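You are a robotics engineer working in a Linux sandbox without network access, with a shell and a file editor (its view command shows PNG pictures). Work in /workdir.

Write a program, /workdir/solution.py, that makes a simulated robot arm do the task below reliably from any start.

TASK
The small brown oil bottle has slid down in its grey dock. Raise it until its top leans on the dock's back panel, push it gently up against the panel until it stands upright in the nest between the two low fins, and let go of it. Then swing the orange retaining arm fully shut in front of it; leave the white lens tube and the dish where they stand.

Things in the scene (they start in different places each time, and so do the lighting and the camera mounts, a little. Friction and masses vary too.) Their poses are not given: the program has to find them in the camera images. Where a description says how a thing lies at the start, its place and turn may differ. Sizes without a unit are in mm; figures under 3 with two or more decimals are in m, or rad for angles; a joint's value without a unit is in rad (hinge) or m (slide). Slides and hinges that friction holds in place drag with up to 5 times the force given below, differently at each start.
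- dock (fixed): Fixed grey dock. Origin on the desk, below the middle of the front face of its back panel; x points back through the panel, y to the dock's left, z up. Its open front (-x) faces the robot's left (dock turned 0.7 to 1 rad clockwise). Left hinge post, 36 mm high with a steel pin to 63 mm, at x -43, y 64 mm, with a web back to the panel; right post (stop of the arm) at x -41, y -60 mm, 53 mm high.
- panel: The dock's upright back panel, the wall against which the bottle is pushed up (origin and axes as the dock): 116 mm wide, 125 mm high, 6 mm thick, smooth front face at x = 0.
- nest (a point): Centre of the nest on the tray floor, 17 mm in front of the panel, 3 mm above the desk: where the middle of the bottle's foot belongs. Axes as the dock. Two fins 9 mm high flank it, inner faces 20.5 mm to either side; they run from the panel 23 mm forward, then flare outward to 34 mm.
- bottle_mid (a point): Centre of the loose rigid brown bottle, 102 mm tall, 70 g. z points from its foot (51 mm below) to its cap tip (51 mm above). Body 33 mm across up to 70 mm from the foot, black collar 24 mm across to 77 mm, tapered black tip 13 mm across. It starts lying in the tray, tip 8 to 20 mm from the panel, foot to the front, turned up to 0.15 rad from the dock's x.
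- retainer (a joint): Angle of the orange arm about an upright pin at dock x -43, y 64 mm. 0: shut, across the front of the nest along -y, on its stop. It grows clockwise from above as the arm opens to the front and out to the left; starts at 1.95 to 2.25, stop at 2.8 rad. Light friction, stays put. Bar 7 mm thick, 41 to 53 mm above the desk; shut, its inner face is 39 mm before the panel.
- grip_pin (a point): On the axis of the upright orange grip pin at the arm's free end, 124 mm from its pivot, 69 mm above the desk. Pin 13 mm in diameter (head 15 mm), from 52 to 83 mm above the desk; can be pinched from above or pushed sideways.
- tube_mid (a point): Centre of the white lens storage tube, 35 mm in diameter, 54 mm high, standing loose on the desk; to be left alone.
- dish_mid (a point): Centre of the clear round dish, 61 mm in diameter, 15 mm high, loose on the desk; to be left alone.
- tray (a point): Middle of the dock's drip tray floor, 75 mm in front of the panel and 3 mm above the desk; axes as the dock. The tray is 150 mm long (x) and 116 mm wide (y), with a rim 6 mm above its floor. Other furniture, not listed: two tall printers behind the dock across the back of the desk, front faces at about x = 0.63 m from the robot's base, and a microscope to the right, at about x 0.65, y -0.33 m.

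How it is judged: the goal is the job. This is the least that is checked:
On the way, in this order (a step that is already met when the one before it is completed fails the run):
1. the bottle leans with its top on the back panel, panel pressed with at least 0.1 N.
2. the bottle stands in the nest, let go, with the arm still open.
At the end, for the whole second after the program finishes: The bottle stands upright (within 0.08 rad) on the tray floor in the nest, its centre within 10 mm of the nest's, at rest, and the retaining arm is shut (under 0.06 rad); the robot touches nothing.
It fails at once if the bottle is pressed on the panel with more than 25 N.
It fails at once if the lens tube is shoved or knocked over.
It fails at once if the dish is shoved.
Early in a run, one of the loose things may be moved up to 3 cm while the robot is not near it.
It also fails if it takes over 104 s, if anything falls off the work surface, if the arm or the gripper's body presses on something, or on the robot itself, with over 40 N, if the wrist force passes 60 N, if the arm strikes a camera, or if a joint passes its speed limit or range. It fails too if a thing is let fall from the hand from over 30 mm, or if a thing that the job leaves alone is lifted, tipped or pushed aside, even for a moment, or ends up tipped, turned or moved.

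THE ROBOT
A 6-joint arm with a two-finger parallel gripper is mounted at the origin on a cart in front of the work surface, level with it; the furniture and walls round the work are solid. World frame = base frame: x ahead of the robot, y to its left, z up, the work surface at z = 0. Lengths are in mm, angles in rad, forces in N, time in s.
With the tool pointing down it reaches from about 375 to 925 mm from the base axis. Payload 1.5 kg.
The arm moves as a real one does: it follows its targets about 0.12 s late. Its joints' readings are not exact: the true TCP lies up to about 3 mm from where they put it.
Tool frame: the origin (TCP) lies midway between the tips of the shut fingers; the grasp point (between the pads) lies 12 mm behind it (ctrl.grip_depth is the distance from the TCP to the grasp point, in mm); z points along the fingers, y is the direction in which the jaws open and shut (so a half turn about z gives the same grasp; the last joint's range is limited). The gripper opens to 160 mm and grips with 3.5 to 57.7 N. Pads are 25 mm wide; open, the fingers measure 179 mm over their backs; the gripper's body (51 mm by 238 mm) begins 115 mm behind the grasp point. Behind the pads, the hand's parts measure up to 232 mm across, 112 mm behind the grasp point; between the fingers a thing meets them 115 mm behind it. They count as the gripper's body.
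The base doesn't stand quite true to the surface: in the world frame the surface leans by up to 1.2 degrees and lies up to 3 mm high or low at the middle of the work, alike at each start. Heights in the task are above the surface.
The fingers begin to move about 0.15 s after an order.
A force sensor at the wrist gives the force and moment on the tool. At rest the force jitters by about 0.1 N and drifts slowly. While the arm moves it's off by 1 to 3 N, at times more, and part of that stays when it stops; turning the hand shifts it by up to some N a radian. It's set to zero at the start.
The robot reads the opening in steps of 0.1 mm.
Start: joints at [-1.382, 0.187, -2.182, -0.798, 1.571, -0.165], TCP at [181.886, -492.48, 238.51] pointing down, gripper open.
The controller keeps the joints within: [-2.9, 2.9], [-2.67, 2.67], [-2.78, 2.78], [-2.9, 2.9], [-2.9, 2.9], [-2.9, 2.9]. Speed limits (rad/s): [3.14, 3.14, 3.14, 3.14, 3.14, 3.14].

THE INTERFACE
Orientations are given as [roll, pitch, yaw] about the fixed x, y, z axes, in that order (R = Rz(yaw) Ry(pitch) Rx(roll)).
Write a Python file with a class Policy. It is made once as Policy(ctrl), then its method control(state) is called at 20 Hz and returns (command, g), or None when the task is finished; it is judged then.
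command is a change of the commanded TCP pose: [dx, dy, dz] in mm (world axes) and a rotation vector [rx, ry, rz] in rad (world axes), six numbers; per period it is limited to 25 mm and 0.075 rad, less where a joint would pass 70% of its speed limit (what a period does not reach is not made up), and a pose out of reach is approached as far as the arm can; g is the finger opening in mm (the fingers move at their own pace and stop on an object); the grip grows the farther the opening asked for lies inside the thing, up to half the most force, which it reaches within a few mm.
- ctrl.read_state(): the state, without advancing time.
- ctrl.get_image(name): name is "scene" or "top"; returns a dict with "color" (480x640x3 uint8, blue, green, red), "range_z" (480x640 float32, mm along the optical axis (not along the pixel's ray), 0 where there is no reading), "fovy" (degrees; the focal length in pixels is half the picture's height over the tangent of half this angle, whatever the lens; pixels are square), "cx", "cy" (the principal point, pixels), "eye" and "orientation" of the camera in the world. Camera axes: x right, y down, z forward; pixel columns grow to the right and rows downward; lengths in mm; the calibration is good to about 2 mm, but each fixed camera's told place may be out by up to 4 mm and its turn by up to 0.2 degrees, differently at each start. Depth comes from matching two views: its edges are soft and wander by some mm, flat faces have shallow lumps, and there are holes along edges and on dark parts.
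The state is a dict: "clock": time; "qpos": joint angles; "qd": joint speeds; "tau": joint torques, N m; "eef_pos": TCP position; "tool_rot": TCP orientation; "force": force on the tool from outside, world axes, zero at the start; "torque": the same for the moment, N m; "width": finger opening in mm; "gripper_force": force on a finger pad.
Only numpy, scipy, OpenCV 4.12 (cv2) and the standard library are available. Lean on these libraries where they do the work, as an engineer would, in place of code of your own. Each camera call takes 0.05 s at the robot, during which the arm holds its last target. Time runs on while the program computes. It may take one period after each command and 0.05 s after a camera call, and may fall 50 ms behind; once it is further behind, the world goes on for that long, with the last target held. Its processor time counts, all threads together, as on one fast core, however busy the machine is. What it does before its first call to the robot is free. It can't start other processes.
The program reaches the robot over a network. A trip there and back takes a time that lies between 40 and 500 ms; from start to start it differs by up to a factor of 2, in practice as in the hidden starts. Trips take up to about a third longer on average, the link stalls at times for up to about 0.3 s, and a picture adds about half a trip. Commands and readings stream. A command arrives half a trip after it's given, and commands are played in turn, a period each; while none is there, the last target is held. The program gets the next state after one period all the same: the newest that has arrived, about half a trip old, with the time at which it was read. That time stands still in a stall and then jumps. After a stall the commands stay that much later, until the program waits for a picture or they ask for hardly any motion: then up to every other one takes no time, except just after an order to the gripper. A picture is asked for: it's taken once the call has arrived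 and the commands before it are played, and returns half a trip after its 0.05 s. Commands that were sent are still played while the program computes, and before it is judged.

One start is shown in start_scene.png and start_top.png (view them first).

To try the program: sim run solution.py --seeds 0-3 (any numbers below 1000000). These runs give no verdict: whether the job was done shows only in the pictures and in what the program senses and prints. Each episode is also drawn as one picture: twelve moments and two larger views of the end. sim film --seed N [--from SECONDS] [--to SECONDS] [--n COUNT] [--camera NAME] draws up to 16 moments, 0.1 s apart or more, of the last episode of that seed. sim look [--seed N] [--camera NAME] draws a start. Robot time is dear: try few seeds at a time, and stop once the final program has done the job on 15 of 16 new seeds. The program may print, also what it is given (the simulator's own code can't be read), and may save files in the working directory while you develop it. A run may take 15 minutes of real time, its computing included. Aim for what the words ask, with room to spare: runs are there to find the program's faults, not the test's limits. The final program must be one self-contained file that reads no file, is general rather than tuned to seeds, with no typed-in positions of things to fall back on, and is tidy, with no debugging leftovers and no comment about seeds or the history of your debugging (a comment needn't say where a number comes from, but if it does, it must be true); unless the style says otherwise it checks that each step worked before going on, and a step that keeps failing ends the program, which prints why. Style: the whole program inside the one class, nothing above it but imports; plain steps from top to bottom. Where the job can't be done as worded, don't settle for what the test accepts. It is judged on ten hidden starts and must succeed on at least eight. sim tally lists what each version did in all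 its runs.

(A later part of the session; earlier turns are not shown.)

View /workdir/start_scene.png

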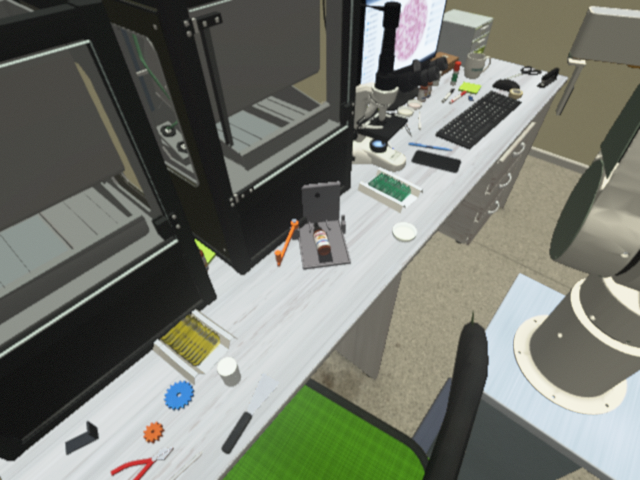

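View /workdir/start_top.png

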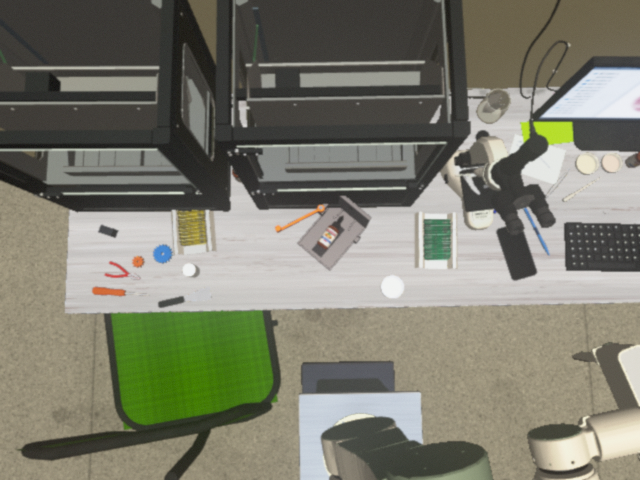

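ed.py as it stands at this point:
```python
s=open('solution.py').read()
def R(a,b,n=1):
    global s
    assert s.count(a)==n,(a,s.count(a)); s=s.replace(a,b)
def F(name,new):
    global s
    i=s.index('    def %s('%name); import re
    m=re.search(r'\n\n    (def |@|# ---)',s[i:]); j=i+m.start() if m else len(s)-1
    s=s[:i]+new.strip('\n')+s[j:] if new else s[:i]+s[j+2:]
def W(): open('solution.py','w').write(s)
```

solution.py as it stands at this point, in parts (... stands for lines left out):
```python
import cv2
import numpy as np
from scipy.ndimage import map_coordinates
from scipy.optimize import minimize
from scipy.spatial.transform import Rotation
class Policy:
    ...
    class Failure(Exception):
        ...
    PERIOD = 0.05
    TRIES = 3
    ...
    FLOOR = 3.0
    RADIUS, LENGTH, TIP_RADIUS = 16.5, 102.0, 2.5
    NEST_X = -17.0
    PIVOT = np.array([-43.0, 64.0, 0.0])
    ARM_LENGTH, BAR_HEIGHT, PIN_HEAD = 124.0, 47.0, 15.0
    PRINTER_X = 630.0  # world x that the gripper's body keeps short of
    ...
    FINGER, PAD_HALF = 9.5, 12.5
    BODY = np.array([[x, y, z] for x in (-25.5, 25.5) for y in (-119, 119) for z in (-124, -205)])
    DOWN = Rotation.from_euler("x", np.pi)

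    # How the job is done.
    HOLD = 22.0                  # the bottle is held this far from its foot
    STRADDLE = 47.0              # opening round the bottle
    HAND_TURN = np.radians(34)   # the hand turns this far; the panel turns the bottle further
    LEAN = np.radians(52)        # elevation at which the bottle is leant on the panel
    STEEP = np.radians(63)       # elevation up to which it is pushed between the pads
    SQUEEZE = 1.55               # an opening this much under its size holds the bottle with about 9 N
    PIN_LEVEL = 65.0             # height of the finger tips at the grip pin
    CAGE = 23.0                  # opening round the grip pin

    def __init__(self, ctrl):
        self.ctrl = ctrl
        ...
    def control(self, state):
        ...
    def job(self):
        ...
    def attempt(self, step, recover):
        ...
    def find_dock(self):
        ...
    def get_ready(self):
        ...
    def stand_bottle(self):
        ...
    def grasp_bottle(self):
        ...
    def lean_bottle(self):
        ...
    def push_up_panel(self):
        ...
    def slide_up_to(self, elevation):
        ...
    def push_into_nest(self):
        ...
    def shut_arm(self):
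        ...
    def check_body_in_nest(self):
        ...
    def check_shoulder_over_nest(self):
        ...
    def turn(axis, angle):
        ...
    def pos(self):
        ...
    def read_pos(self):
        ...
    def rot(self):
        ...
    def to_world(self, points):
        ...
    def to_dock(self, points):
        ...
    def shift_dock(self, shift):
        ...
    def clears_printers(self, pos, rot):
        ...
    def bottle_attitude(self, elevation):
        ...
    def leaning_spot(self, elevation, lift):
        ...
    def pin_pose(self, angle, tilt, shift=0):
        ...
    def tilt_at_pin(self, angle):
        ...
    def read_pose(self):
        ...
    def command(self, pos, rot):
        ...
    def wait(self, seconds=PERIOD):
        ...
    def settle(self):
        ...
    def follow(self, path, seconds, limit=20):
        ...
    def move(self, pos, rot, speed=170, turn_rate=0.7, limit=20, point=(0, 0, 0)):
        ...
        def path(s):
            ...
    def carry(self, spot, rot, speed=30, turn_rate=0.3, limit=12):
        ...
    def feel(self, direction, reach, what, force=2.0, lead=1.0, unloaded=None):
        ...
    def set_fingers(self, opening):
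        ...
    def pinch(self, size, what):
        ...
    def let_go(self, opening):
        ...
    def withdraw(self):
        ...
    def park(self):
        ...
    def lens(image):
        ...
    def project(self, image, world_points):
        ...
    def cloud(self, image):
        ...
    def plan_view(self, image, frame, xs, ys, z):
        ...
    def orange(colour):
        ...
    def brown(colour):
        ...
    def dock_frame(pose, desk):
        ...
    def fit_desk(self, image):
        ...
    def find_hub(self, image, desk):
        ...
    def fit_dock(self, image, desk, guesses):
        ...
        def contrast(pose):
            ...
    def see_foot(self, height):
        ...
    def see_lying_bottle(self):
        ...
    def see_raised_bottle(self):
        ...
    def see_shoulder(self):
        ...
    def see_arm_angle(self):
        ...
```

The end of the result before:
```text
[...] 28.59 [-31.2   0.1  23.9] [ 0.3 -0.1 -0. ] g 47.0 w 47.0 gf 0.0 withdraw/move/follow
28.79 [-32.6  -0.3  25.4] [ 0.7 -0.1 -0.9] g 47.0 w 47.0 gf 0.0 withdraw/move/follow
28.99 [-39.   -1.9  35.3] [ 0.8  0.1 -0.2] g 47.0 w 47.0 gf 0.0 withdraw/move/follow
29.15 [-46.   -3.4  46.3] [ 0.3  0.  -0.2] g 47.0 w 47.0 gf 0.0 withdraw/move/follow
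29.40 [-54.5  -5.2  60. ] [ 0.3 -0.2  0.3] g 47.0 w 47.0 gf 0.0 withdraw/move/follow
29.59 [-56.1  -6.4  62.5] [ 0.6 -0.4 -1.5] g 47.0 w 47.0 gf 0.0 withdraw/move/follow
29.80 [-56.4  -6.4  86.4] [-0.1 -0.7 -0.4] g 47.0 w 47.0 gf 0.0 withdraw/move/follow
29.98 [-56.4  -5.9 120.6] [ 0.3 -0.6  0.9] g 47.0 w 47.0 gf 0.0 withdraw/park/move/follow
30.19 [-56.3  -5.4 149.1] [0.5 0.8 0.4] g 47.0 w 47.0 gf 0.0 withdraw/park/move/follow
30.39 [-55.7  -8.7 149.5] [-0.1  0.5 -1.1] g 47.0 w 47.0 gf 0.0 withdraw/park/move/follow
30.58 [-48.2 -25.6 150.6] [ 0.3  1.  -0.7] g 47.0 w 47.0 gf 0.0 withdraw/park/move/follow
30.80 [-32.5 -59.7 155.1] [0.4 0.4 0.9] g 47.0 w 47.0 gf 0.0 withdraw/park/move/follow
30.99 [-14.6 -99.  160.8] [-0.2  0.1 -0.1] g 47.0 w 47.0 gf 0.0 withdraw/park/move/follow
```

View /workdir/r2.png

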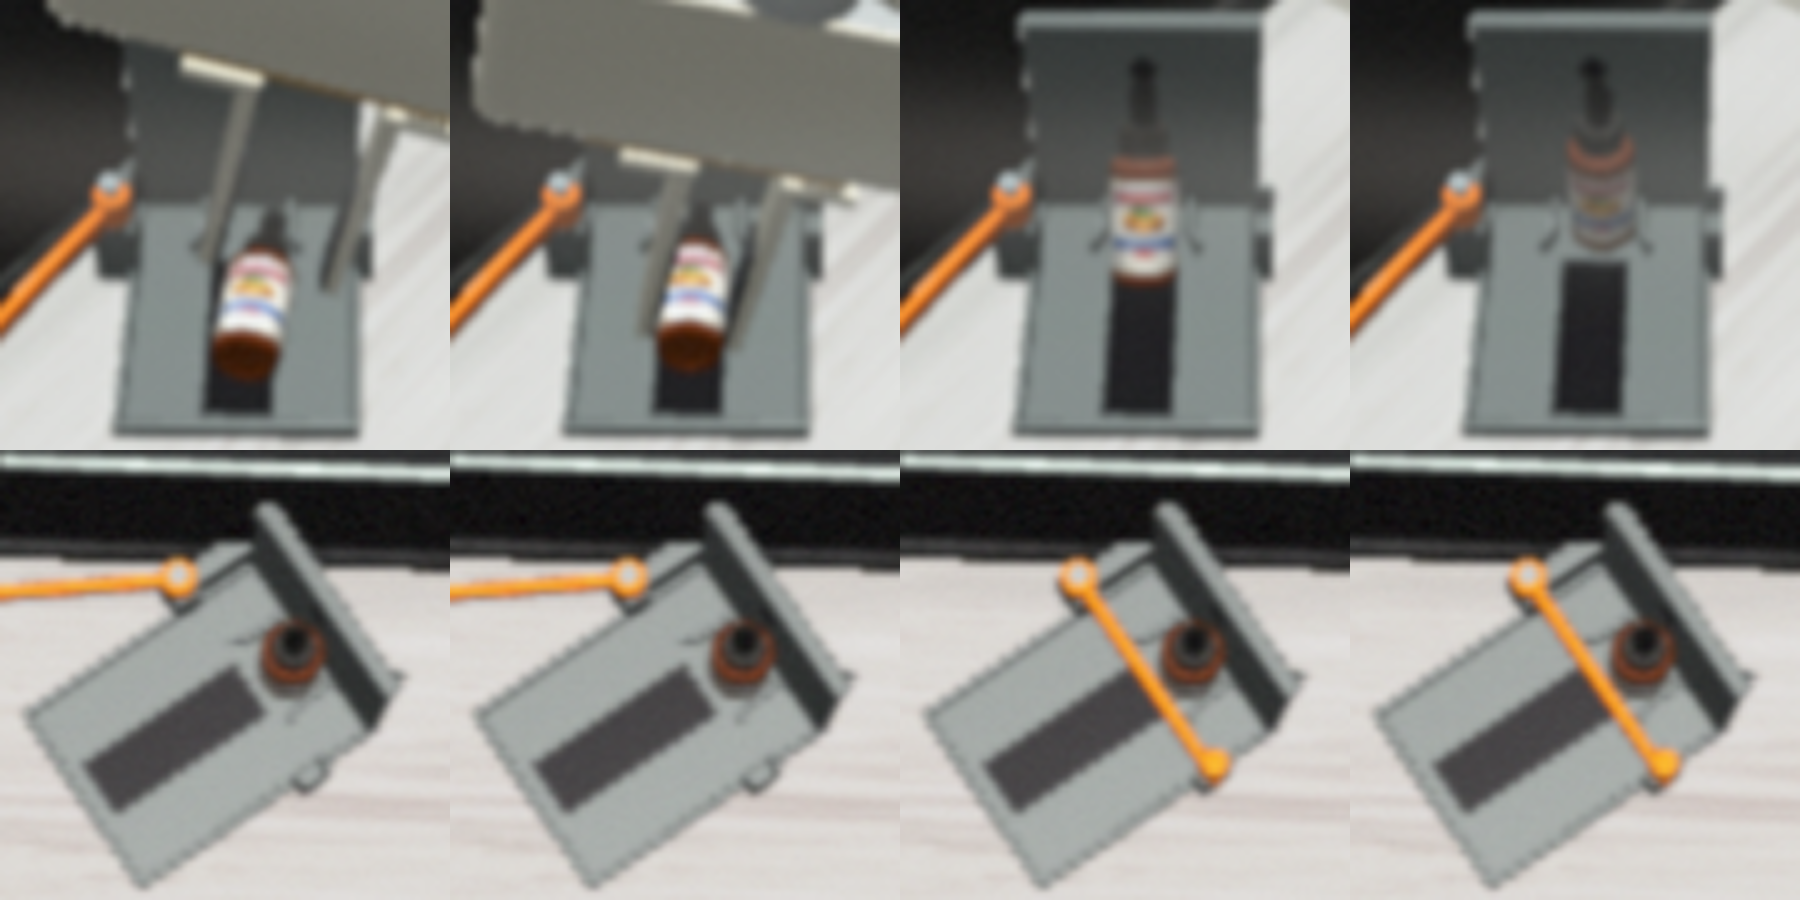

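```bash
cd /workdir; sed -i 's/np.radians(63) /np.radians(60) /' solution.py; sed -n 1,440p solution.py; awk 'length>120' solution.py
```

```text
import cv2
import numpy as np
from scipy.ndimage import map_coordinates
from scipy.optimize import minimize
from scipy.spatial.transform import Rotation


class Policy:
    """Stands the oil bottle up in its dock and shuts the retaining arm.

    The steps are generators that yield one command per control period.
    Lengths are in mm and angles in rad. Unless a name says otherwise, points
    and attitudes are in the dock's frame: x into the panel, y left, z up.
    """

    class Failure(Exception):
        """A step did not work; the message says why."""

    PERIOD = 0.05
    TRIES = 3

    # Sizes of the things.
    FLOOR = 3.0
    RADIUS, LENGTH, TIP_RADIUS = 16.5, 102.0, 2.5
    NEST_X = -17.0
    PIVOT = np.array([-43.0, 64.0, 0.0])
    ARM_LENGTH, BAR_HEIGHT, PIN_HEAD = 124.0, 47.0, 15.0
    PRINTER_X = 630.0  # world x that the gripper's body keeps short of

    # Sizes of the hand.
    FINGER, PAD_HALF = 9.5, 12.5
    BODY = np.array([[x, y, z] for x in (-25.5, 25.5) for y in (-119, 119) for z in (-124, -205)])
    DOWN = Rotation.from_euler("x", np.pi)

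    # How the job is done.
    HOLD = 22.0                  # the bottle is held this far from its foot
    STRADDLE = 47.0              # opening round the bottle
    HAND_TURN = np.radians(34)   # the hand turns this far; the panel turns the bottle further
    LEAN = np.radians(52)        # elevation at which the bottle is leant on the panel
    STEEP = np.radians(60)       # elevation up to which it is pushed between the pads
    SQUEEZE = 1.55               # an opening this much under its size holds the bottle with about 9 N
    PIN_LEVEL = 65.0             # height of the finger tips at the grip pin
    CAGE = 23.0                  # opening round the grip pin

    def __init__(self, ctrl):
        self.ctrl = ctrl
        self.state = None
        self.world_pos = self.world_rot = None     # commanded pose of the TCP
        self.opening, self.pinching = self.STRADDLE, False
        self.seen = {}                             # the dock's frame as each camera sees it
        self.origin = self.axes = self.yaw = None  # the dock's frame for the robot, corrected as it works
        self.held = None                           # held point of the bottle's axis, in the tool frame
        self.pitch = self.roll = 0.0               # of the hand on the bottle
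        self.steps = self.job()

    def control(self, state):
        self.state = state
        try:
            return next(self.steps, None)
        except self.Failure as why:
            print(f"Stopped: {why}")
            return None

    # ------------------------------------------------------------------ the job

    def job(self):
        yield from self.attempt(self.find_dock, recover=self.wait)
        yield from self.get_ready()
        yield from self.attempt(self.stand_bottle, recover=self.withdraw)
        yield from self.attempt(self.shut_arm, recover=self.withdraw)
        self.check_shoulder_over_nest()
        print("Done: the bottle stands in the nest and the arm is shut.")

    def attempt(self, step, recover):
        for tries_left in reversed(range(self.TRIES)):
            try:
                yield from step()
                return
            except self.Failure as why:
                yield from recover()
                if not tries_left:
                    raise self.Failure(f"{step.__name__} failed {self.TRIES} times, last because {why}")
                print(f"Trying {step.__name__} again: {why}")

    def find_dock(self):
        """Fit the dock in each camera, and take the mean as its place for the robot."""
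        top, scene = self.ctrl.get_image("top"), self.ctrl.get_image("scene")
        top_desk, scene_desk = self.fit_desk(top), self.fit_desk(scene)
        hub = self.find_hub(top, top_desk)
        guesses = [[*(hub - self.turn("z", yaw).apply(self.PIVOT)[:2]), yaw]
                   for yaw in np.arange(-1.1, -0.6, 0.02)]
        in_top = self.fit_dock(top, top_desk, guesses)
        guesses = [in_top + [dx, dy, 0] for dx in range(-12, 13, 3) for dy in range(-12, 13, 3)]
        in_scene = self.fit_dock(scene, scene_desk, guesses)
        if np.any(abs(in_top - in_scene) > [18, 18, 0.05]):
            raise self.Failure("the cameras disagree about the dock")
        self.seen = {"top": self.dock_frame(in_top, top_desk), "scene": self.dock_frame(in_scene, scene_desk)}
        self.origin, self.axes = self.dock_frame((in_top + in_scene) / 2, (top_desk + 2 * scene_desk) / 3)
        self.yaw = (in_top[2] + in_scene[2]) / 2
        yield from self.wait()

    def get_ready(self):
        """Park, then read the pose anew: at the start the arm stands a little off its target."""
        self.read_pose()
        yield from self.park()
        yield from self.settle()
        self.read_pose()

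    def stand_bottle(self):
        """Bring the bottle into the nest; one that is already raised needs only the last push."""
        if self.see_raised_bottle() is None:
            yield from self.grasp_bottle()
            yield from self.lean_bottle()
            yield from self.push_up_panel()
            yield from self.withdraw()
        panel_x = yield from self.push_into_nest()
        yield from self.withdraw()
        self.check_body_in_nest()
        self.check_shoulder_over_nest()
        self.shift_dock([panel_x, 0, 0])

    def grasp_bottle(self):
        """Straddle the lying bottle near its foot, feel for the tray floor and pinch."""
        foot, heading = self.see_lying_bottle()
        spot = foot + self.turn("z", heading).apply([self.HOLD, 0, 0])
        centred = spot * [1, 0, 1]
        # Leaning the hand over the panel spares the wrist later on; near the
        # printers it stays upright and rolls about the bottle instead.
        leans = [(pitch, 0) for pitch in np.arange(-0.34, 0, 0.02)]
        rolls = [(0, roll) for roll in np.arange(0, 0.47, 0.02)]
        for pitch, roll in leans + rolls:
            self.pitch, self.roll = pitch, roll
            straight = self.bottle_attitude(0)
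            rot = self.turn("z", heading) * straight
            if self.clears_printers(spot, rot) and self.clears_printers(centred, straight):
                break
        up = Rotation.from_euler("xz", [self.roll, heading]).apply([0, 0, 1])
        tips = rot.apply([[x, y, 0] for x in (-self.PAD_HALF, self.PAD_HALF)
                          for y in (-self.STRADDLE / 2 - self.FINGER, self.STRADDLE / 2 + self.FINGER)])
        drop = -tips[:, 2].min()
        on_floor = spot - up * (self.RADIUS - drop) / up[2]
        near_rim = abs((on_floor + tips)[:, 1]).max() > 50
        hover = 13 if near_rim else 7

        self.opening = self.STRADDLE
        yield from self.move(on_floor + 135 * up, rot)
        yield from self.move(on_floor + 50 * up, rot)
        if np.linalg.norm(self.see_foot(foot[2]) - foot) > 4:
            raise self.Failure("the bottle has moved")
        yield from self.move(on_floor + hover * up, rot, speed=60, limit=8)
        touch = yield from self.feel(-up, hover + 9, "the tray floor")
        self.shift_dock([0, 0, touch[2] - drop - self.FLOOR])
        yield from self.move(on_floor + 1.0 * up, rot)
        yield from self.pinch(2 * self.RADIUS, "the bottle")
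        self.held = rot.inv().apply(spot - self.pos)

        # The held foot shows the camera where the robot's idea of the centre line lies.
        yield from self.carry(spot + [0, 0, 6], rot)
        yield from self.carry(centred + [0, 0, 6], straight)
        yield from self.wait(0.2)
        aside = self.see_foot(foot[2] + 6)[1]
        if abs(aside) > 12:
            raise self.Failure("the bottle did not come with the hand")
        self.shift_dock([0, -aside, 0])

    def lean_bottle(self):
        """Raise the bottle, bring its top to the panel and let it lean there."""
        for roll in np.arange(0, 0.6, 0.02):
            self.roll = roll
            rot = self.bottle_attitude(self.STEEP)
            if self.clears_printers(self.leaning_spot(self.STEEP, 0) - rot.apply(self.held), rot):
                break
        rot = self.bottle_attitude(self.HAND_TURN)
        raised = self.leaning_spot(self.HAND_TURN, 4)
        yield from self.carry(raised - [18, 0, 0], rot, turn_rate=0.4)
        yield from self.carry(raised - [3, 0, 0], rot)
        yield from self.slide_up_to(self.LEAN)
        yield from self.let_go(2 * self.RADIUS + 3)

    def push_up_panel(self):
        """Push the foot on, lightly pinched, so that the top slides up the panel."""
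        yield from self.pinch(2 * self.RADIUS, "the leaning bottle")
        self.held = self.rot.inv().apply(self.leaning_spot(self.LEAN, 0) - self.pos)
        yield from self.carry(self.leaning_spot(self.LEAN, 3.5), self.rot)
        yield from self.slide_up_to(self.STEEP)
        yield from self.let_go(self.STRADDLE)

    def slide_up_to(self, elevation):
        """Let the panel turn the bottle between the pads, then set its foot down."""
        unloaded = self.state["force"]
        rot = self.bottle_attitude(elevation)
        yield from self.carry(self.leaning_spot(elevation, 4.5), rot, speed=10, limit=15)
        yield from self.settle()
        # The arm gives a few mm under the load; make that up.
        yield from self.move(self.pos + np.clip(self.pos - self.read_pos, -4, 4), rot, speed=10, limit=8)
        # Friction on the panel also holds the hand up, so the floor must push harder than that can.
        on_panel = abs(self.axes.inv().apply(self.state["force"] - unloaded)[0])
        yield from self.feel([0, 0, -1], 14, "the floor with the bottle's foot",
                             force=2.5 + 0.35 * on_panel, lead=4, unloaded=unloaded)
        yield from self.move(self.read_pos - [0.5, 0, 0], rot)

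    def push_into_nest(self):
        """Push the foot home with the back of a finger, which fits where the open hand does not.

        Returns the x at which the panel was felt.
        """
        bottle = self.see_raised_bottle()
        if bottle is None:
            raise self.Failure("the bottle has fallen over")
        near_side, slope = bottle
        home = np.array([self.NEST_X + 0.5 - self.RADIUS, 0, 18])
        # Tilt away from the panel, and then to the right, until the body clears the printers.
        for amount in np.arange(0.15, 0.75, 0.02):
            tilt = Rotation.from_euler("yx", [-min(amount, 0.45), max(0, amount - 0.45)])
            rot = tilt * self.turn("z", np.pi / 2) * self.DOWN
            edge = tilt.apply([self.FINGER, 0, 0])
            if self.clears_printers(home - edge, rot):
                break
        level = max(home[2], self.FLOOR + 2 * self.RADIUS * np.sin(np.arctan(slope[0])) + 6)
        start = np.array([*(near_side + slope * level - [16, 0]), level])
        self.opening = 0
        yield from self.move(start - edge + [-10, 0, 125], rot)
        yield from self.move(start - edge, rot, speed=90, limit=8)
        yield from self.move(home - edge - [7, 0, 0], rot, speed=12, limit=8)
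        touch = yield from self.feel([1, 0, 0], 16, "the panel through the bottle", force=2.5, lead=0.7)
        yield from self.move(touch - [8, 0, 0], rot, speed=15, limit=np.inf)
        return (touch + edge - home)[0]

    def shut_arm(self):
        """Draw the grip pin away from the printers, then push it round onto its stop."""
        angle = self.see_arm_angle()
        free = self.yaw + np.radians(130)  # the arm then stands 50 degrees off the printers' front
        tilt, end_tilt = self.tilt_at_pin(angle), self.tilt_at_pin(0)
        pos, rot = self.pin_pose(angle, tilt)
        # Close to the printers the pads take the pin near their far edge.
        toward_robot = self.axes.inv().apply([-1, 0, 0])
        short = np.clip(self.to_world(pos)[0] + self.PAD_HALF - self.PRINTER_X, 0, 5) * toward_robot
        self.opening = self.CAGE + 6
        yield from self.move(pos + short + [0, 0, 85] + 25 * toward_robot, rot)
        yield from self.move(pos + short + [0, 0, 30], rot)
        yield from self.move(pos + short, rot, speed=25, limit=6)
        if angle > free:
            yield from self.pinch(self.PIN_HEAD, "the grip pin")
            yield from self.follow(lambda s: self.pin_pose(angle + s * (free - angle), tilt, short),
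                                   (angle - free) * self.ARM_LENGTH / 40)
            angle = free
        yield from self.let_go(self.CAGE)

        # Loosely caged, the pin is pushed by one pad and is free to find its own radius.
        last = 0.05 - (self.CAGE - self.PIN_HEAD) / 2 / self.ARM_LENGTH
        yield from self.move(*self.pin_pose(angle, tilt))
        yield from self.follow(lambda s: self.pin_pose(angle + s * (last - angle), tilt + s * (end_tilt - tilt)),
                               abs(angle - last) * self.ARM_LENGTH / 50)
        touch = yield from self.feel([1, 0, 0], 16, "the arm's stop", force=4)
        yield from self.move(touch - [3, 0, 0], self.rot, limit=np.inf)
        yield from self.withdraw()
        angle = self.see_arm_angle()
        if angle > 0.035:
            raise self.Failure(f"the arm is still {angle:.2f} rad open")

    def check_body_in_nest(self):
        bottle = self.see_raised_bottle()
        if bottle is None:
            raise self.Failure("the bottle has fallen over")
        near_side, slope = bottle
        off = near_side + slope * 30 + [np.pi / 4 * self.RADIUS - self.NEST_X, 0]
        if np.linalg.norm(off) > 7:
            raise self.Failure(f"the bottle's lower body is {off.round(1)} mm off the nest")

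    def check_shoulder_over_nest(self):
        off = self.see_shoulder() - [self.NEST_X, 0]
        if np.linalg.norm(off) > 7:
            raise self.Failure(f"the bottle's shoulder is {off.round(1)} mm off the nest")

    # ----------------------------------------------------------------- geometry

    @staticmethod
    def turn(axis, angle):
        return Rotation.from_euler(axis, angle)

    @property
    def pos(self):
        return self.to_dock(self.world_pos)

    @property
    def read_pos(self):
        return self.to_dock(self.state["eef_pos"])

    @property
    def rot(self):
        return self.axes.inv() * self.world_rot

    def to_world(self, points):
        return self.origin + self.axes.apply(points)

    def to_dock(self, points):
        return self.axes.inv().apply(points - self.origin)

    def shift_dock(self, shift):
        self.origin = self.to_world(shift)

    def clears_printers(self, pos, rot):
        return self.to_world(pos + rot.apply(self.BODY))[:, 0].max() < self.PRINTER_X

    def bottle_attitude(self, elevation):
        """Attitude of the hand that holds the bottle at this elevation."""
        slipped = max(0, elevation - self.HAND_TURN)
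        return Rotation.from_euler("YXY", [-elevation, self.roll, slipped - self.pitch]) * self.DOWN

    def leaning_spot(self, elevation, lift):
        """The held point of a bottle whose tip is on the panel and whose foot is `lift` above the floor."""
        c, s = np.cos(elevation), np.sin(elevation)
        return np.array([-(self.LENGTH - self.HOLD) * c - self.TIP_RADIUS * s, 0,
                         self.FLOOR + lift + self.RADIUS * c + self.HOLD * s])

    def pin_pose(self, angle, tilt, shift=0):
        """Hand at the grip pin, tilted toward the robot.

        The jaws lie along the printers' front until that is the pin's direction
        of travel, and turn with the arm from there on.
        """
        pos = self.PIVOT + [-self.ARM_LENGTH * np.sin(angle), -self.ARM_LENGTH * np.cos(angle), self.PIN_LEVEL]
        world_yaw = max(0, self.yaw + np.pi / 2 - angle)
        return pos + shift, self.axes.inv() * self.turn("y", -tilt) * self.turn("z", world_yaw) * self.DOWN

    def tilt_at_pin(self, angle):
        """The least tilt that clears the printers; less tilt keeps the wrist away from the chair."""
        tilts = np.arange(-0.14, 0.45, 0.02)
        spare = self.axes.inv().apply([8, 0, 0])
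        return next((t for t in tilts if self.clears_printers(*self.pin_pose(angle, t, spare))), tilts[-1])

    # ------------------------------------------------------------------- motion

    def read_pose(self):
        self.world_pos = np.array(self.state["eef_pos"])
        self.world_rot = Rotation.from_euler("xyz", self.state["tool_rot"])

    def command(self, pos, rot):
        world_pos, world_rot = self.to_world(pos), self.axes * rot
        change = np.r_[world_pos - self.world_pos, (world_rot * self.world_rot.inv()).as_rotvec()]
        self.world_pos, self.world_rot = world_pos, world_rot
        return change, self.opening

    def wait(self, seconds=PERIOD):
        for _ in range(round(seconds / self.PERIOD)):
            yield np.zeros(6), self.opening

    def settle(self):
        """Hold until the readings show that the arm has played all commands and stands still."""
        yield from self.wait(0.3)
        for _ in range(30):
            if np.linalg.norm(self.state["eef_pos"] - self.world_pos) < 4 and abs(self.state["qd"]).max() < 0.005:
                return
            yield from self.wait()

    def follow(self, path, seconds, limit=20):
        """Run smoothly along path(0..1); give up if the force grows by `limit`."""
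        count = max(4, int(np.ceil(seconds / self.PERIOD)))
        most = np.linalg.norm(self.state["force"]) + limit
        for i in range(1, count + 1):
            if np.linalg.norm(self.state["force"]) > most:
                raise self.Failure("the hand ran into something")
            yield self.command(*path((1 - np.cos(np.pi * i / count)) / 2))

    def move(self, pos, rot, speed=170, turn_rate=0.7, limit=20, point=(0, 0, 0)):
        """Take a point of the tool frame, by default the TCP, in a straight line to pos."""
        start, start_rot = self.pos + self.rot.apply(point), self.rot
        line, twist = pos - start, (rot * start_rot.inv()).as_rotvec()

        def path(s):
            now = Rotation.from_rotvec(s * twist) * start_rot
            return start + s * line - now.apply(point), now

        seconds = 0.2 + max(np.linalg.norm(line) / speed, np.linalg.norm(twist) / turn_rate)
        yield from self.follow(path, seconds, limit)

    def carry(self, spot, rot, speed=30, turn_rate=0.3, limit=12):
        yield from self.move(np.array(spot), rot, speed, turn_rate, limit, self.held)
        if abs(self.state["width"] - 2 * self.RADIUS) > 3 or self.state["gripper_force"] < 1:
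            raise self.Failure("the bottle slipped out of the hand")

    def feel(self, direction, reach, what, force=2.0, lead=1.0, unloaded=None):
        """Creep until something pushes back, and return where the TCP was then.

        The target all but halts once it is `lead` ahead of the last reading,
        which bounds the force when the link is late.
        """
        direction = np.array(direction, float)
        world_direction = self.axes.apply(direction)
        yield from self.settle()
        readings = []
        for _ in range(4):
            yield from self.wait()
            readings.append(self.state["force"])
        rest = np.mean(readings, axis=0) if unloaded is None else unloaded
        start, rot, first_read = self.pos, self.rot, self.state["eef_pos"]
        sent = 0
        while sent < reach:
            reached = (self.state["eef_pos"] - first_read) @ world_direction
            if (rest - self.state["force"]) @ world_direction > force:
                return start + (reached - 0.2) * direction
            sent += np.clip(reached + lead - sent, 0.025, min(0.15 * lead, 0.2))
            yield self.command(start + sent * direction, rot)
        raise self.Failure(f"the hand did not find {what}")

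    def set_fingers(self, opening):
        """Order an opening and wait for readings that show the fingers at rest."""
        self.opening = opening
        ordered = self.state["clock"]
        while self.state["clock"] < ordered + 0.6:
            yield from self.wait()
        for _ in range(10):
            width, clock = self.state["width"], self.state["clock"]
            yield from self.wait(0.1)
            if self.state["clock"] > clock and abs(self.state["width"] - width) < 0.15:
                return

    def pinch(self, size, what):
        """Take a light grip, tightening it in small steps until the pads feel the thing."""
        self.pinching = True
        for extra in (0, 0.2, 0.5, 1.2, 2.2):
            yield from self.set_fingers(size - self.SQUEEZE - extra)
            if self.state["gripper_force"] > 5 and self.state["width"] < size + 4:
                return
        raise self.Failure(f"the fingers did not close on {what}")

    def let_go(self, opening):
        self.pinching = False
        yield from self.set_fingers(opening)

    def withdraw(self):
        """Let go of whatever is held, back out along the fingers and park."""
        if self.pinching:
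            yield from self.let_go(self.state["width"] + 10)
        if self.pos[2] < 140:
            back = self.rot.apply([0, 0, -45])
            yield from self.move(self.pos + back, self.rot, speed=70, limit=np.inf)
            yield from self.move([*self.pos[:2], 150], self.rot)
        yield from self.park()

                        options={"initial_simplex": np.vstack([np.zeros(3), 2 * np.eye(3)]), "xatol": 0.1, "fatol": 0.05})
        grid, colour = self.plan_view(self.ctrl.get_image("top"), self.seen["top"], (-170, 30), (-70, 190), self.BAR_HEIGHT)
```

```bash
cd /workdir; cat > e6.py <<'E'
import ed; from ed import R,F,W
R('''        best = minimize(''','''        simplex = np.vstack([np.zeros(3), 2 * np.eye(3)])
        best = minimize(''')
R('''{"initial_simplex": np.vstack([np.zeros(3), 2 * np.eye(3)]),''','''{"initial_simplex": simplex,''')
R('''        grid, colour = self.plan_view(self.ctrl.get_image("top"), self.seen["top"], (-170, 30), (-70, 190), self.BAR_HEIGHT)''',
'''        image = self.ctrl.get_image("top")
        grid, colour = self.plan_view(image, self.seen["top"], (-170, 30), (-70, 190), self.BAR_HEIGHT)''')
W()
E
python3 e6.py; sim run solution.py --seeds 200-203 | tee o.txt; [ $(grep -c Done o.txt) = 4 ] && sim run solution.py --seeds 204-207
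```

```text
seed 200: ran (69.06 s, 0.53 s of it while the program computed)
  peaks (forces smoothed over 0.04 s; joint_speed as a share of its limit): {'wrist_N': 12.0, 'joint_speed': 0.46}
  printed:
    Done: the bottle stands in the nest and the arm is shut.
seed 201: ran (64.73 s, 0.48 s of it while the program computed)
  peaks (forces smoothed over 0.04 s; joint_speed as a share of its limit): {'wrist_N': 11.78, 'joint_speed': 0.47}
  printed:
    Done: the bottle stands in the nest and the arm is shut.
seed 202: ran (64.08 s, 0.58 s of it while the program computed)
  peaks (forces smoothed over 0.04 s; joint_speed as a share of its limit): {'wrist_N': 13.79, 'joint_speed': 0.47}
  printed:
    Done: the bottle stands in the nest and the arm is shut.
seed 203: ran (69.65 s, 0.62 s of it while the program computed)
  peaks (forces smoothed over 0.04 s; joint_speed as a share of its limit): {'wrist_N': 12.64, 'joint_speed': 0.47}
  printed:
    Done: the bottle stands in the nest and the arm is shut.
seed 200 drawn, picture: /workdir/pics/film_40_200.png
seed 201 drawn, picture: /workdir/pics/film_40_201.png
seed 202 drawn, picture: /workdir/pics/film_40_202.png
seed 203 drawn, picture: /workdir/pics/film_40_203.png
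4 run
seed 204: ran (62.97 s, 0.49 s of it while the program computed)
  peaks (forces smoothed over 0.04 s; joint_speed as a share of its limit): {'wrist_N': 15.67, 'joint_speed': 0.48}
  printed:
    Done: the bottle stands in the nest and the arm is shut.
seed 205: ran (67.73 s, 0.88 s of it while the program computed)
  peaks (forces smoothed over 0.04 s; joint_speed as a share of its limit): {'wrist_N': 15.01, 'joint_speed': 0.48}
  printed:
    Done: the bottle stands in the nest and the arm is shut.
seed 206: ran (68.33 s, 0.21 s of it while the program computed)
  peaks (forces smoothed over 0.04 s; joint_speed as a share of its limit): {'wrist_N': 15.73, 'joint_speed': 0.47}
  printed:
    Done: the bottle stands in the nest and the arm is shut.
seed 207: ran (68.65 s, 0.87 s of it while the program computed)
  peaks (forces smoothed over 0.04 s; joint_speed as a share of its limit): {'wrist_N': 14.54, 'joint_speed': 0.48}
  printed:
    Done: the bottle stands in the nest and the arm is shut.
seed 204 drawn, picture: /workdir/pics/film_44_204.png
seed 205 drawn, picture: /workdir/pics/film_44_205.png
seed 206 drawn, picture: /workdir/pics/film_44_206.png
seed 207 drawn, picture: /workdir/pics/film_44_207.png
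4 run
```

```bash
cd /workdir; sim run solution.py --seeds 208-211 | tee o.txt; [ $(grep -c Done o.txt) = 4 ] && sim run solution.py --seeds 212-215
python3 - <<'E'
import cv2,glob,numpy as np
T=[]
for s in range(200,216):
    f=glob.glob('pics/film_*_%d.png'%s)
    if not f: continue
    I=cv2.imread(f[0]); a=I[825:945,230:380]; b=I[820:940,835:965]
    t=cv2.resize(np.hstack([a,b]),None,fx=1.8,fy=1.8,interpolation=cv2.INTER_CUBIC); cv2.putText(t,str(s),(5,205),0,.7,(0,0,255),2); T.append(t)
T+=[T[0]*0]*(-len(T)%4)
cv2.imwrite('r.png',np.vstack([np.hstack(T[i:i+4]) for i in range(0,len(T),4)]))
E
sim tally
```

View /workdir/r.png

```text
seed 208: ran (68.08 s, 0.19 s of it while the program computed)
  peaks (forces smoothed over 0.04 s; joint_speed as a share of its limit): {'wrist_N': 15.01, 'joint_speed': 0.48}
  printed:
    Done: the bottle stands in the nest and the arm is shut.
seed 209: ran (65.23 s, 0.19 s of it while the program computed)
  peaks (forces smoothed over 0.04 s; joint_speed as a share of its limit): {'wrist_N': 10.61, 'joint_speed': 0.47}
  printed:
    Done: the bottle stands in the nest and the arm is shut.
seed 210: ran (63.84 s, 0.27 s of it while the program computed)
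  peaks (forces smoothed over 0.04 s; joint_speed as a share of its limit): {'wrist_N': 14.3, 'joint_speed': 0.46}
  printed:
    Done: the bottle stands in the nest and the arm is shut.
seed 211: ran (71.51 s, 0.17 s of it while the program computed)
  peaks (forces smoothed over 0.04 s; joint_speed as a share of its limit): {'wrist_N': 12.51, 'joint_speed': 0.46}
  printed:
    Done: the bottle stands in the nest and the arm is shut.
seed 208 drawn, picture: /workdir/pics/film_48_208.png
seed 209 drawn, picture: /workdir/pics/film_48_209.png
seed 210 drawn, picture: /workdir/pics/film_48_210.png
seed 211 drawn, picture: /workdir/pics/film_48_211.png
4 run
seed 212: ran (67.03 s, 0.57 s of it while the program computed)
  peaks (forces smoothed over 0.04 s; joint_speed as a share of its limit): {'wrist_N': 16.41, 'joint_speed': 0.47}
  printed:
    Done: the bottle stands in the nest and the arm is shut.
seed 213: ran (68.82 s, 0.3 s of it while the program computed)
  peaks (forces smoothed over 0.04 s; joint_speed as a share of its limit): {'wrist_N': 15.03, 'joint_speed': 0.46}
  printed:
    Done: the bottle stands in the nest and the arm is shut.
seed 214: ran (66.23 s, 0.29 s of it while the program computed)
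  peaks (forces smoothed over 0.04 s; joint_speed as a share of its limit): {'wrist_N': 16.64, 'joint_speed': 0.49}
  printed:
    Done: the bottle stands in the nest and the arm is shut.
seed 215: ran (64.88 s, 0.12 s of it while the program computed)
  peaks (forces smoothed over 0.04 s; joint_speed as a share of its limit): {'wrist_N': 13.34, 'joint_speed': 0.47}
  printed:
    Done: the bottle stands in the nest and the arm is shut.
seed 212 drawn, picture: /workdir/pics/film_52_212.png
seed 213 drawn, picture: /workdir/pics/film_52_213.png
seed 214 drawn, picture: /workdir/pics/film_52_214.png
seed 215 drawn, picture: /workdir/pics/film_52_215.png
4 run
version 1, grab.py: 6 runs, on seeds 0-5; peak wrist force 0 N, highest fall 0 mm, largest shift of a thing to be left alone 0 mm
version 2, exp1.py: 1 runs, on seeds 1; peak wrist force 17 N, highest fall 0 mm, largest shift of a thing to be left alone 0 mm
version 3, dev.py: 1 runs, on seeds 1; peak wrist force 14 N, highest fall 0 mm, largest shift of a thing to be left alone 0 mm
version 4, dev.py: 1 runs, on seeds 1; peak wrist force 13 N, highest fall 0 mm, largest shift of a thing to be left alone 0 mm
version 5, dev.py: 4 runs, on seeds 0-3; peak wrist force 0 N, highest fall 0 mm, largest shift of a thing to be left alone 0 mm
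version 6, dev.py: 4 runs, on seeds 0-3; peak wrist force 15 N, highest fall 0 mm, largest shift of a thing to be left alone 0 mm
version 7, dev.py: 7 runs, on seeds 1,4-9; peak wrist force 16 N, highest fall 0 mm, largest shift of a thing to be left alone 0 mm
version 8, dev.py: 5 runs, on seeds 8,100-103; peak wrist force 0 N, highest fall 0 mm, largest shift of a thing to be left alone 0 mm
version 9, dev.py: 5 runs, on seeds 8,10-13; peak wrist force 15 N, highest fall 1 mm, largest shift of a thing to be left alone 0 mm
version 10, dev.py: 2 runs, on seeds 10,12; peak wrist force 12 N, highest fall 0 mm, largest shift of a thing to be left alone 0 mm
version 11, solution.py as it stands: 16 runs, on seeds 200-215; peak wrist force 17 N, highest fall 0 mm, largest shift of a thing to be left alone 0 mm
```

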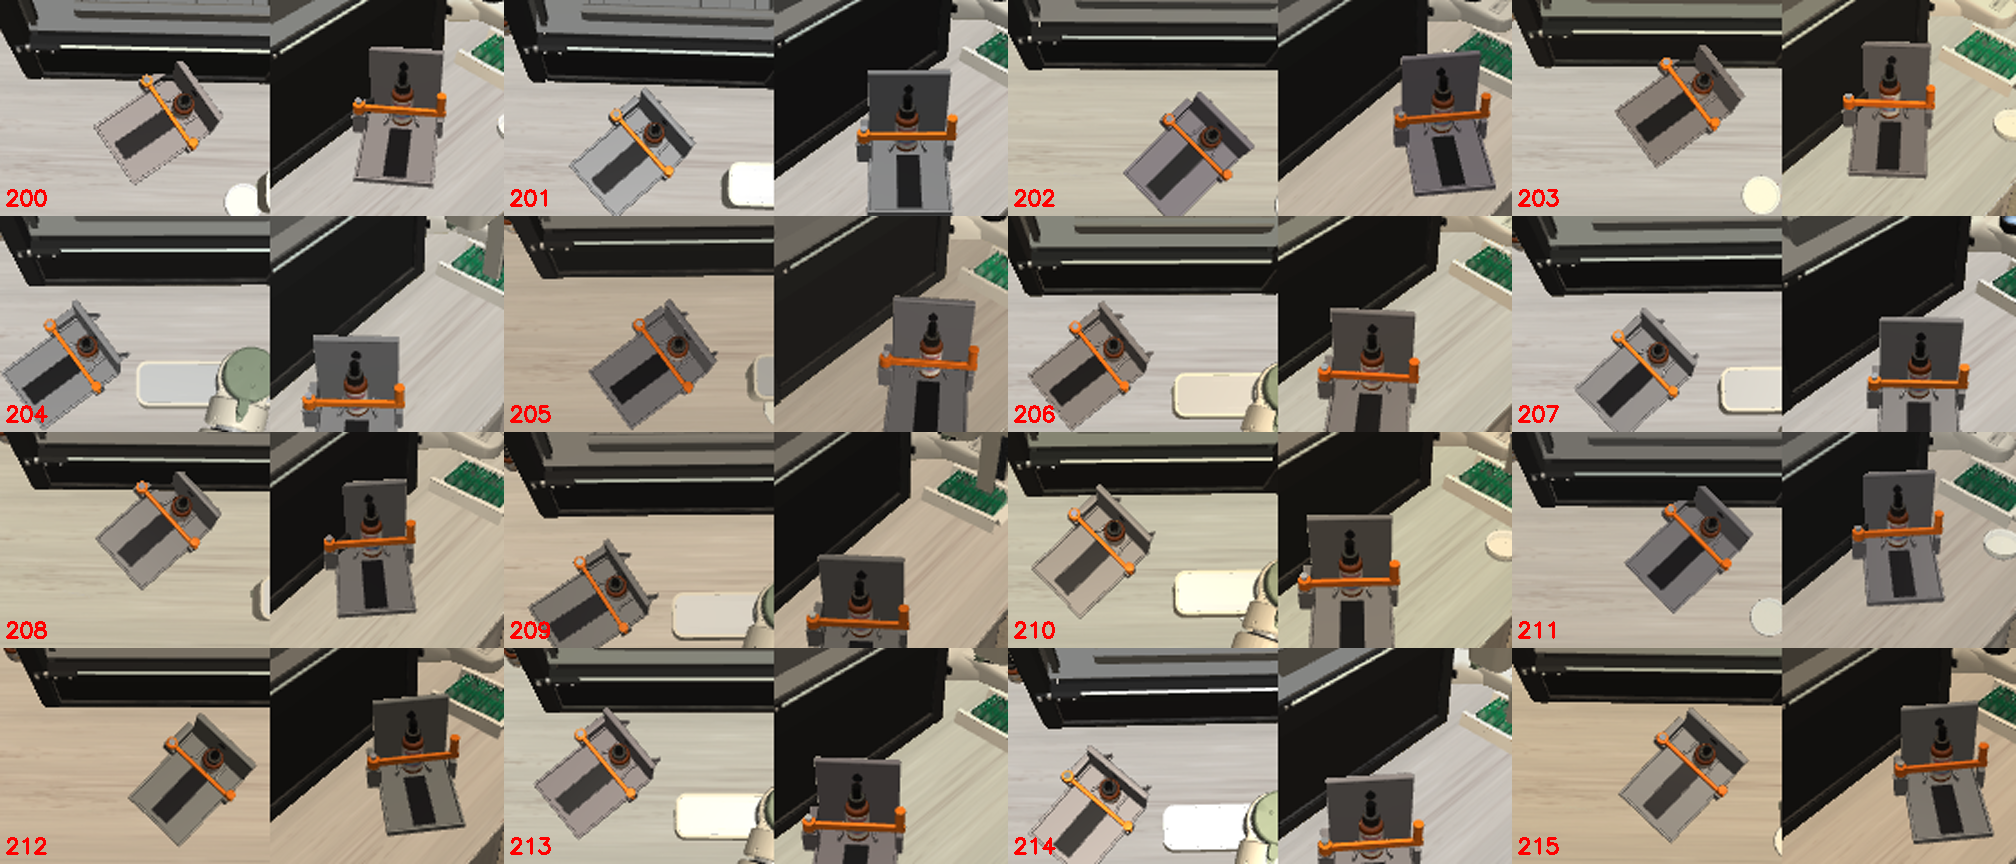

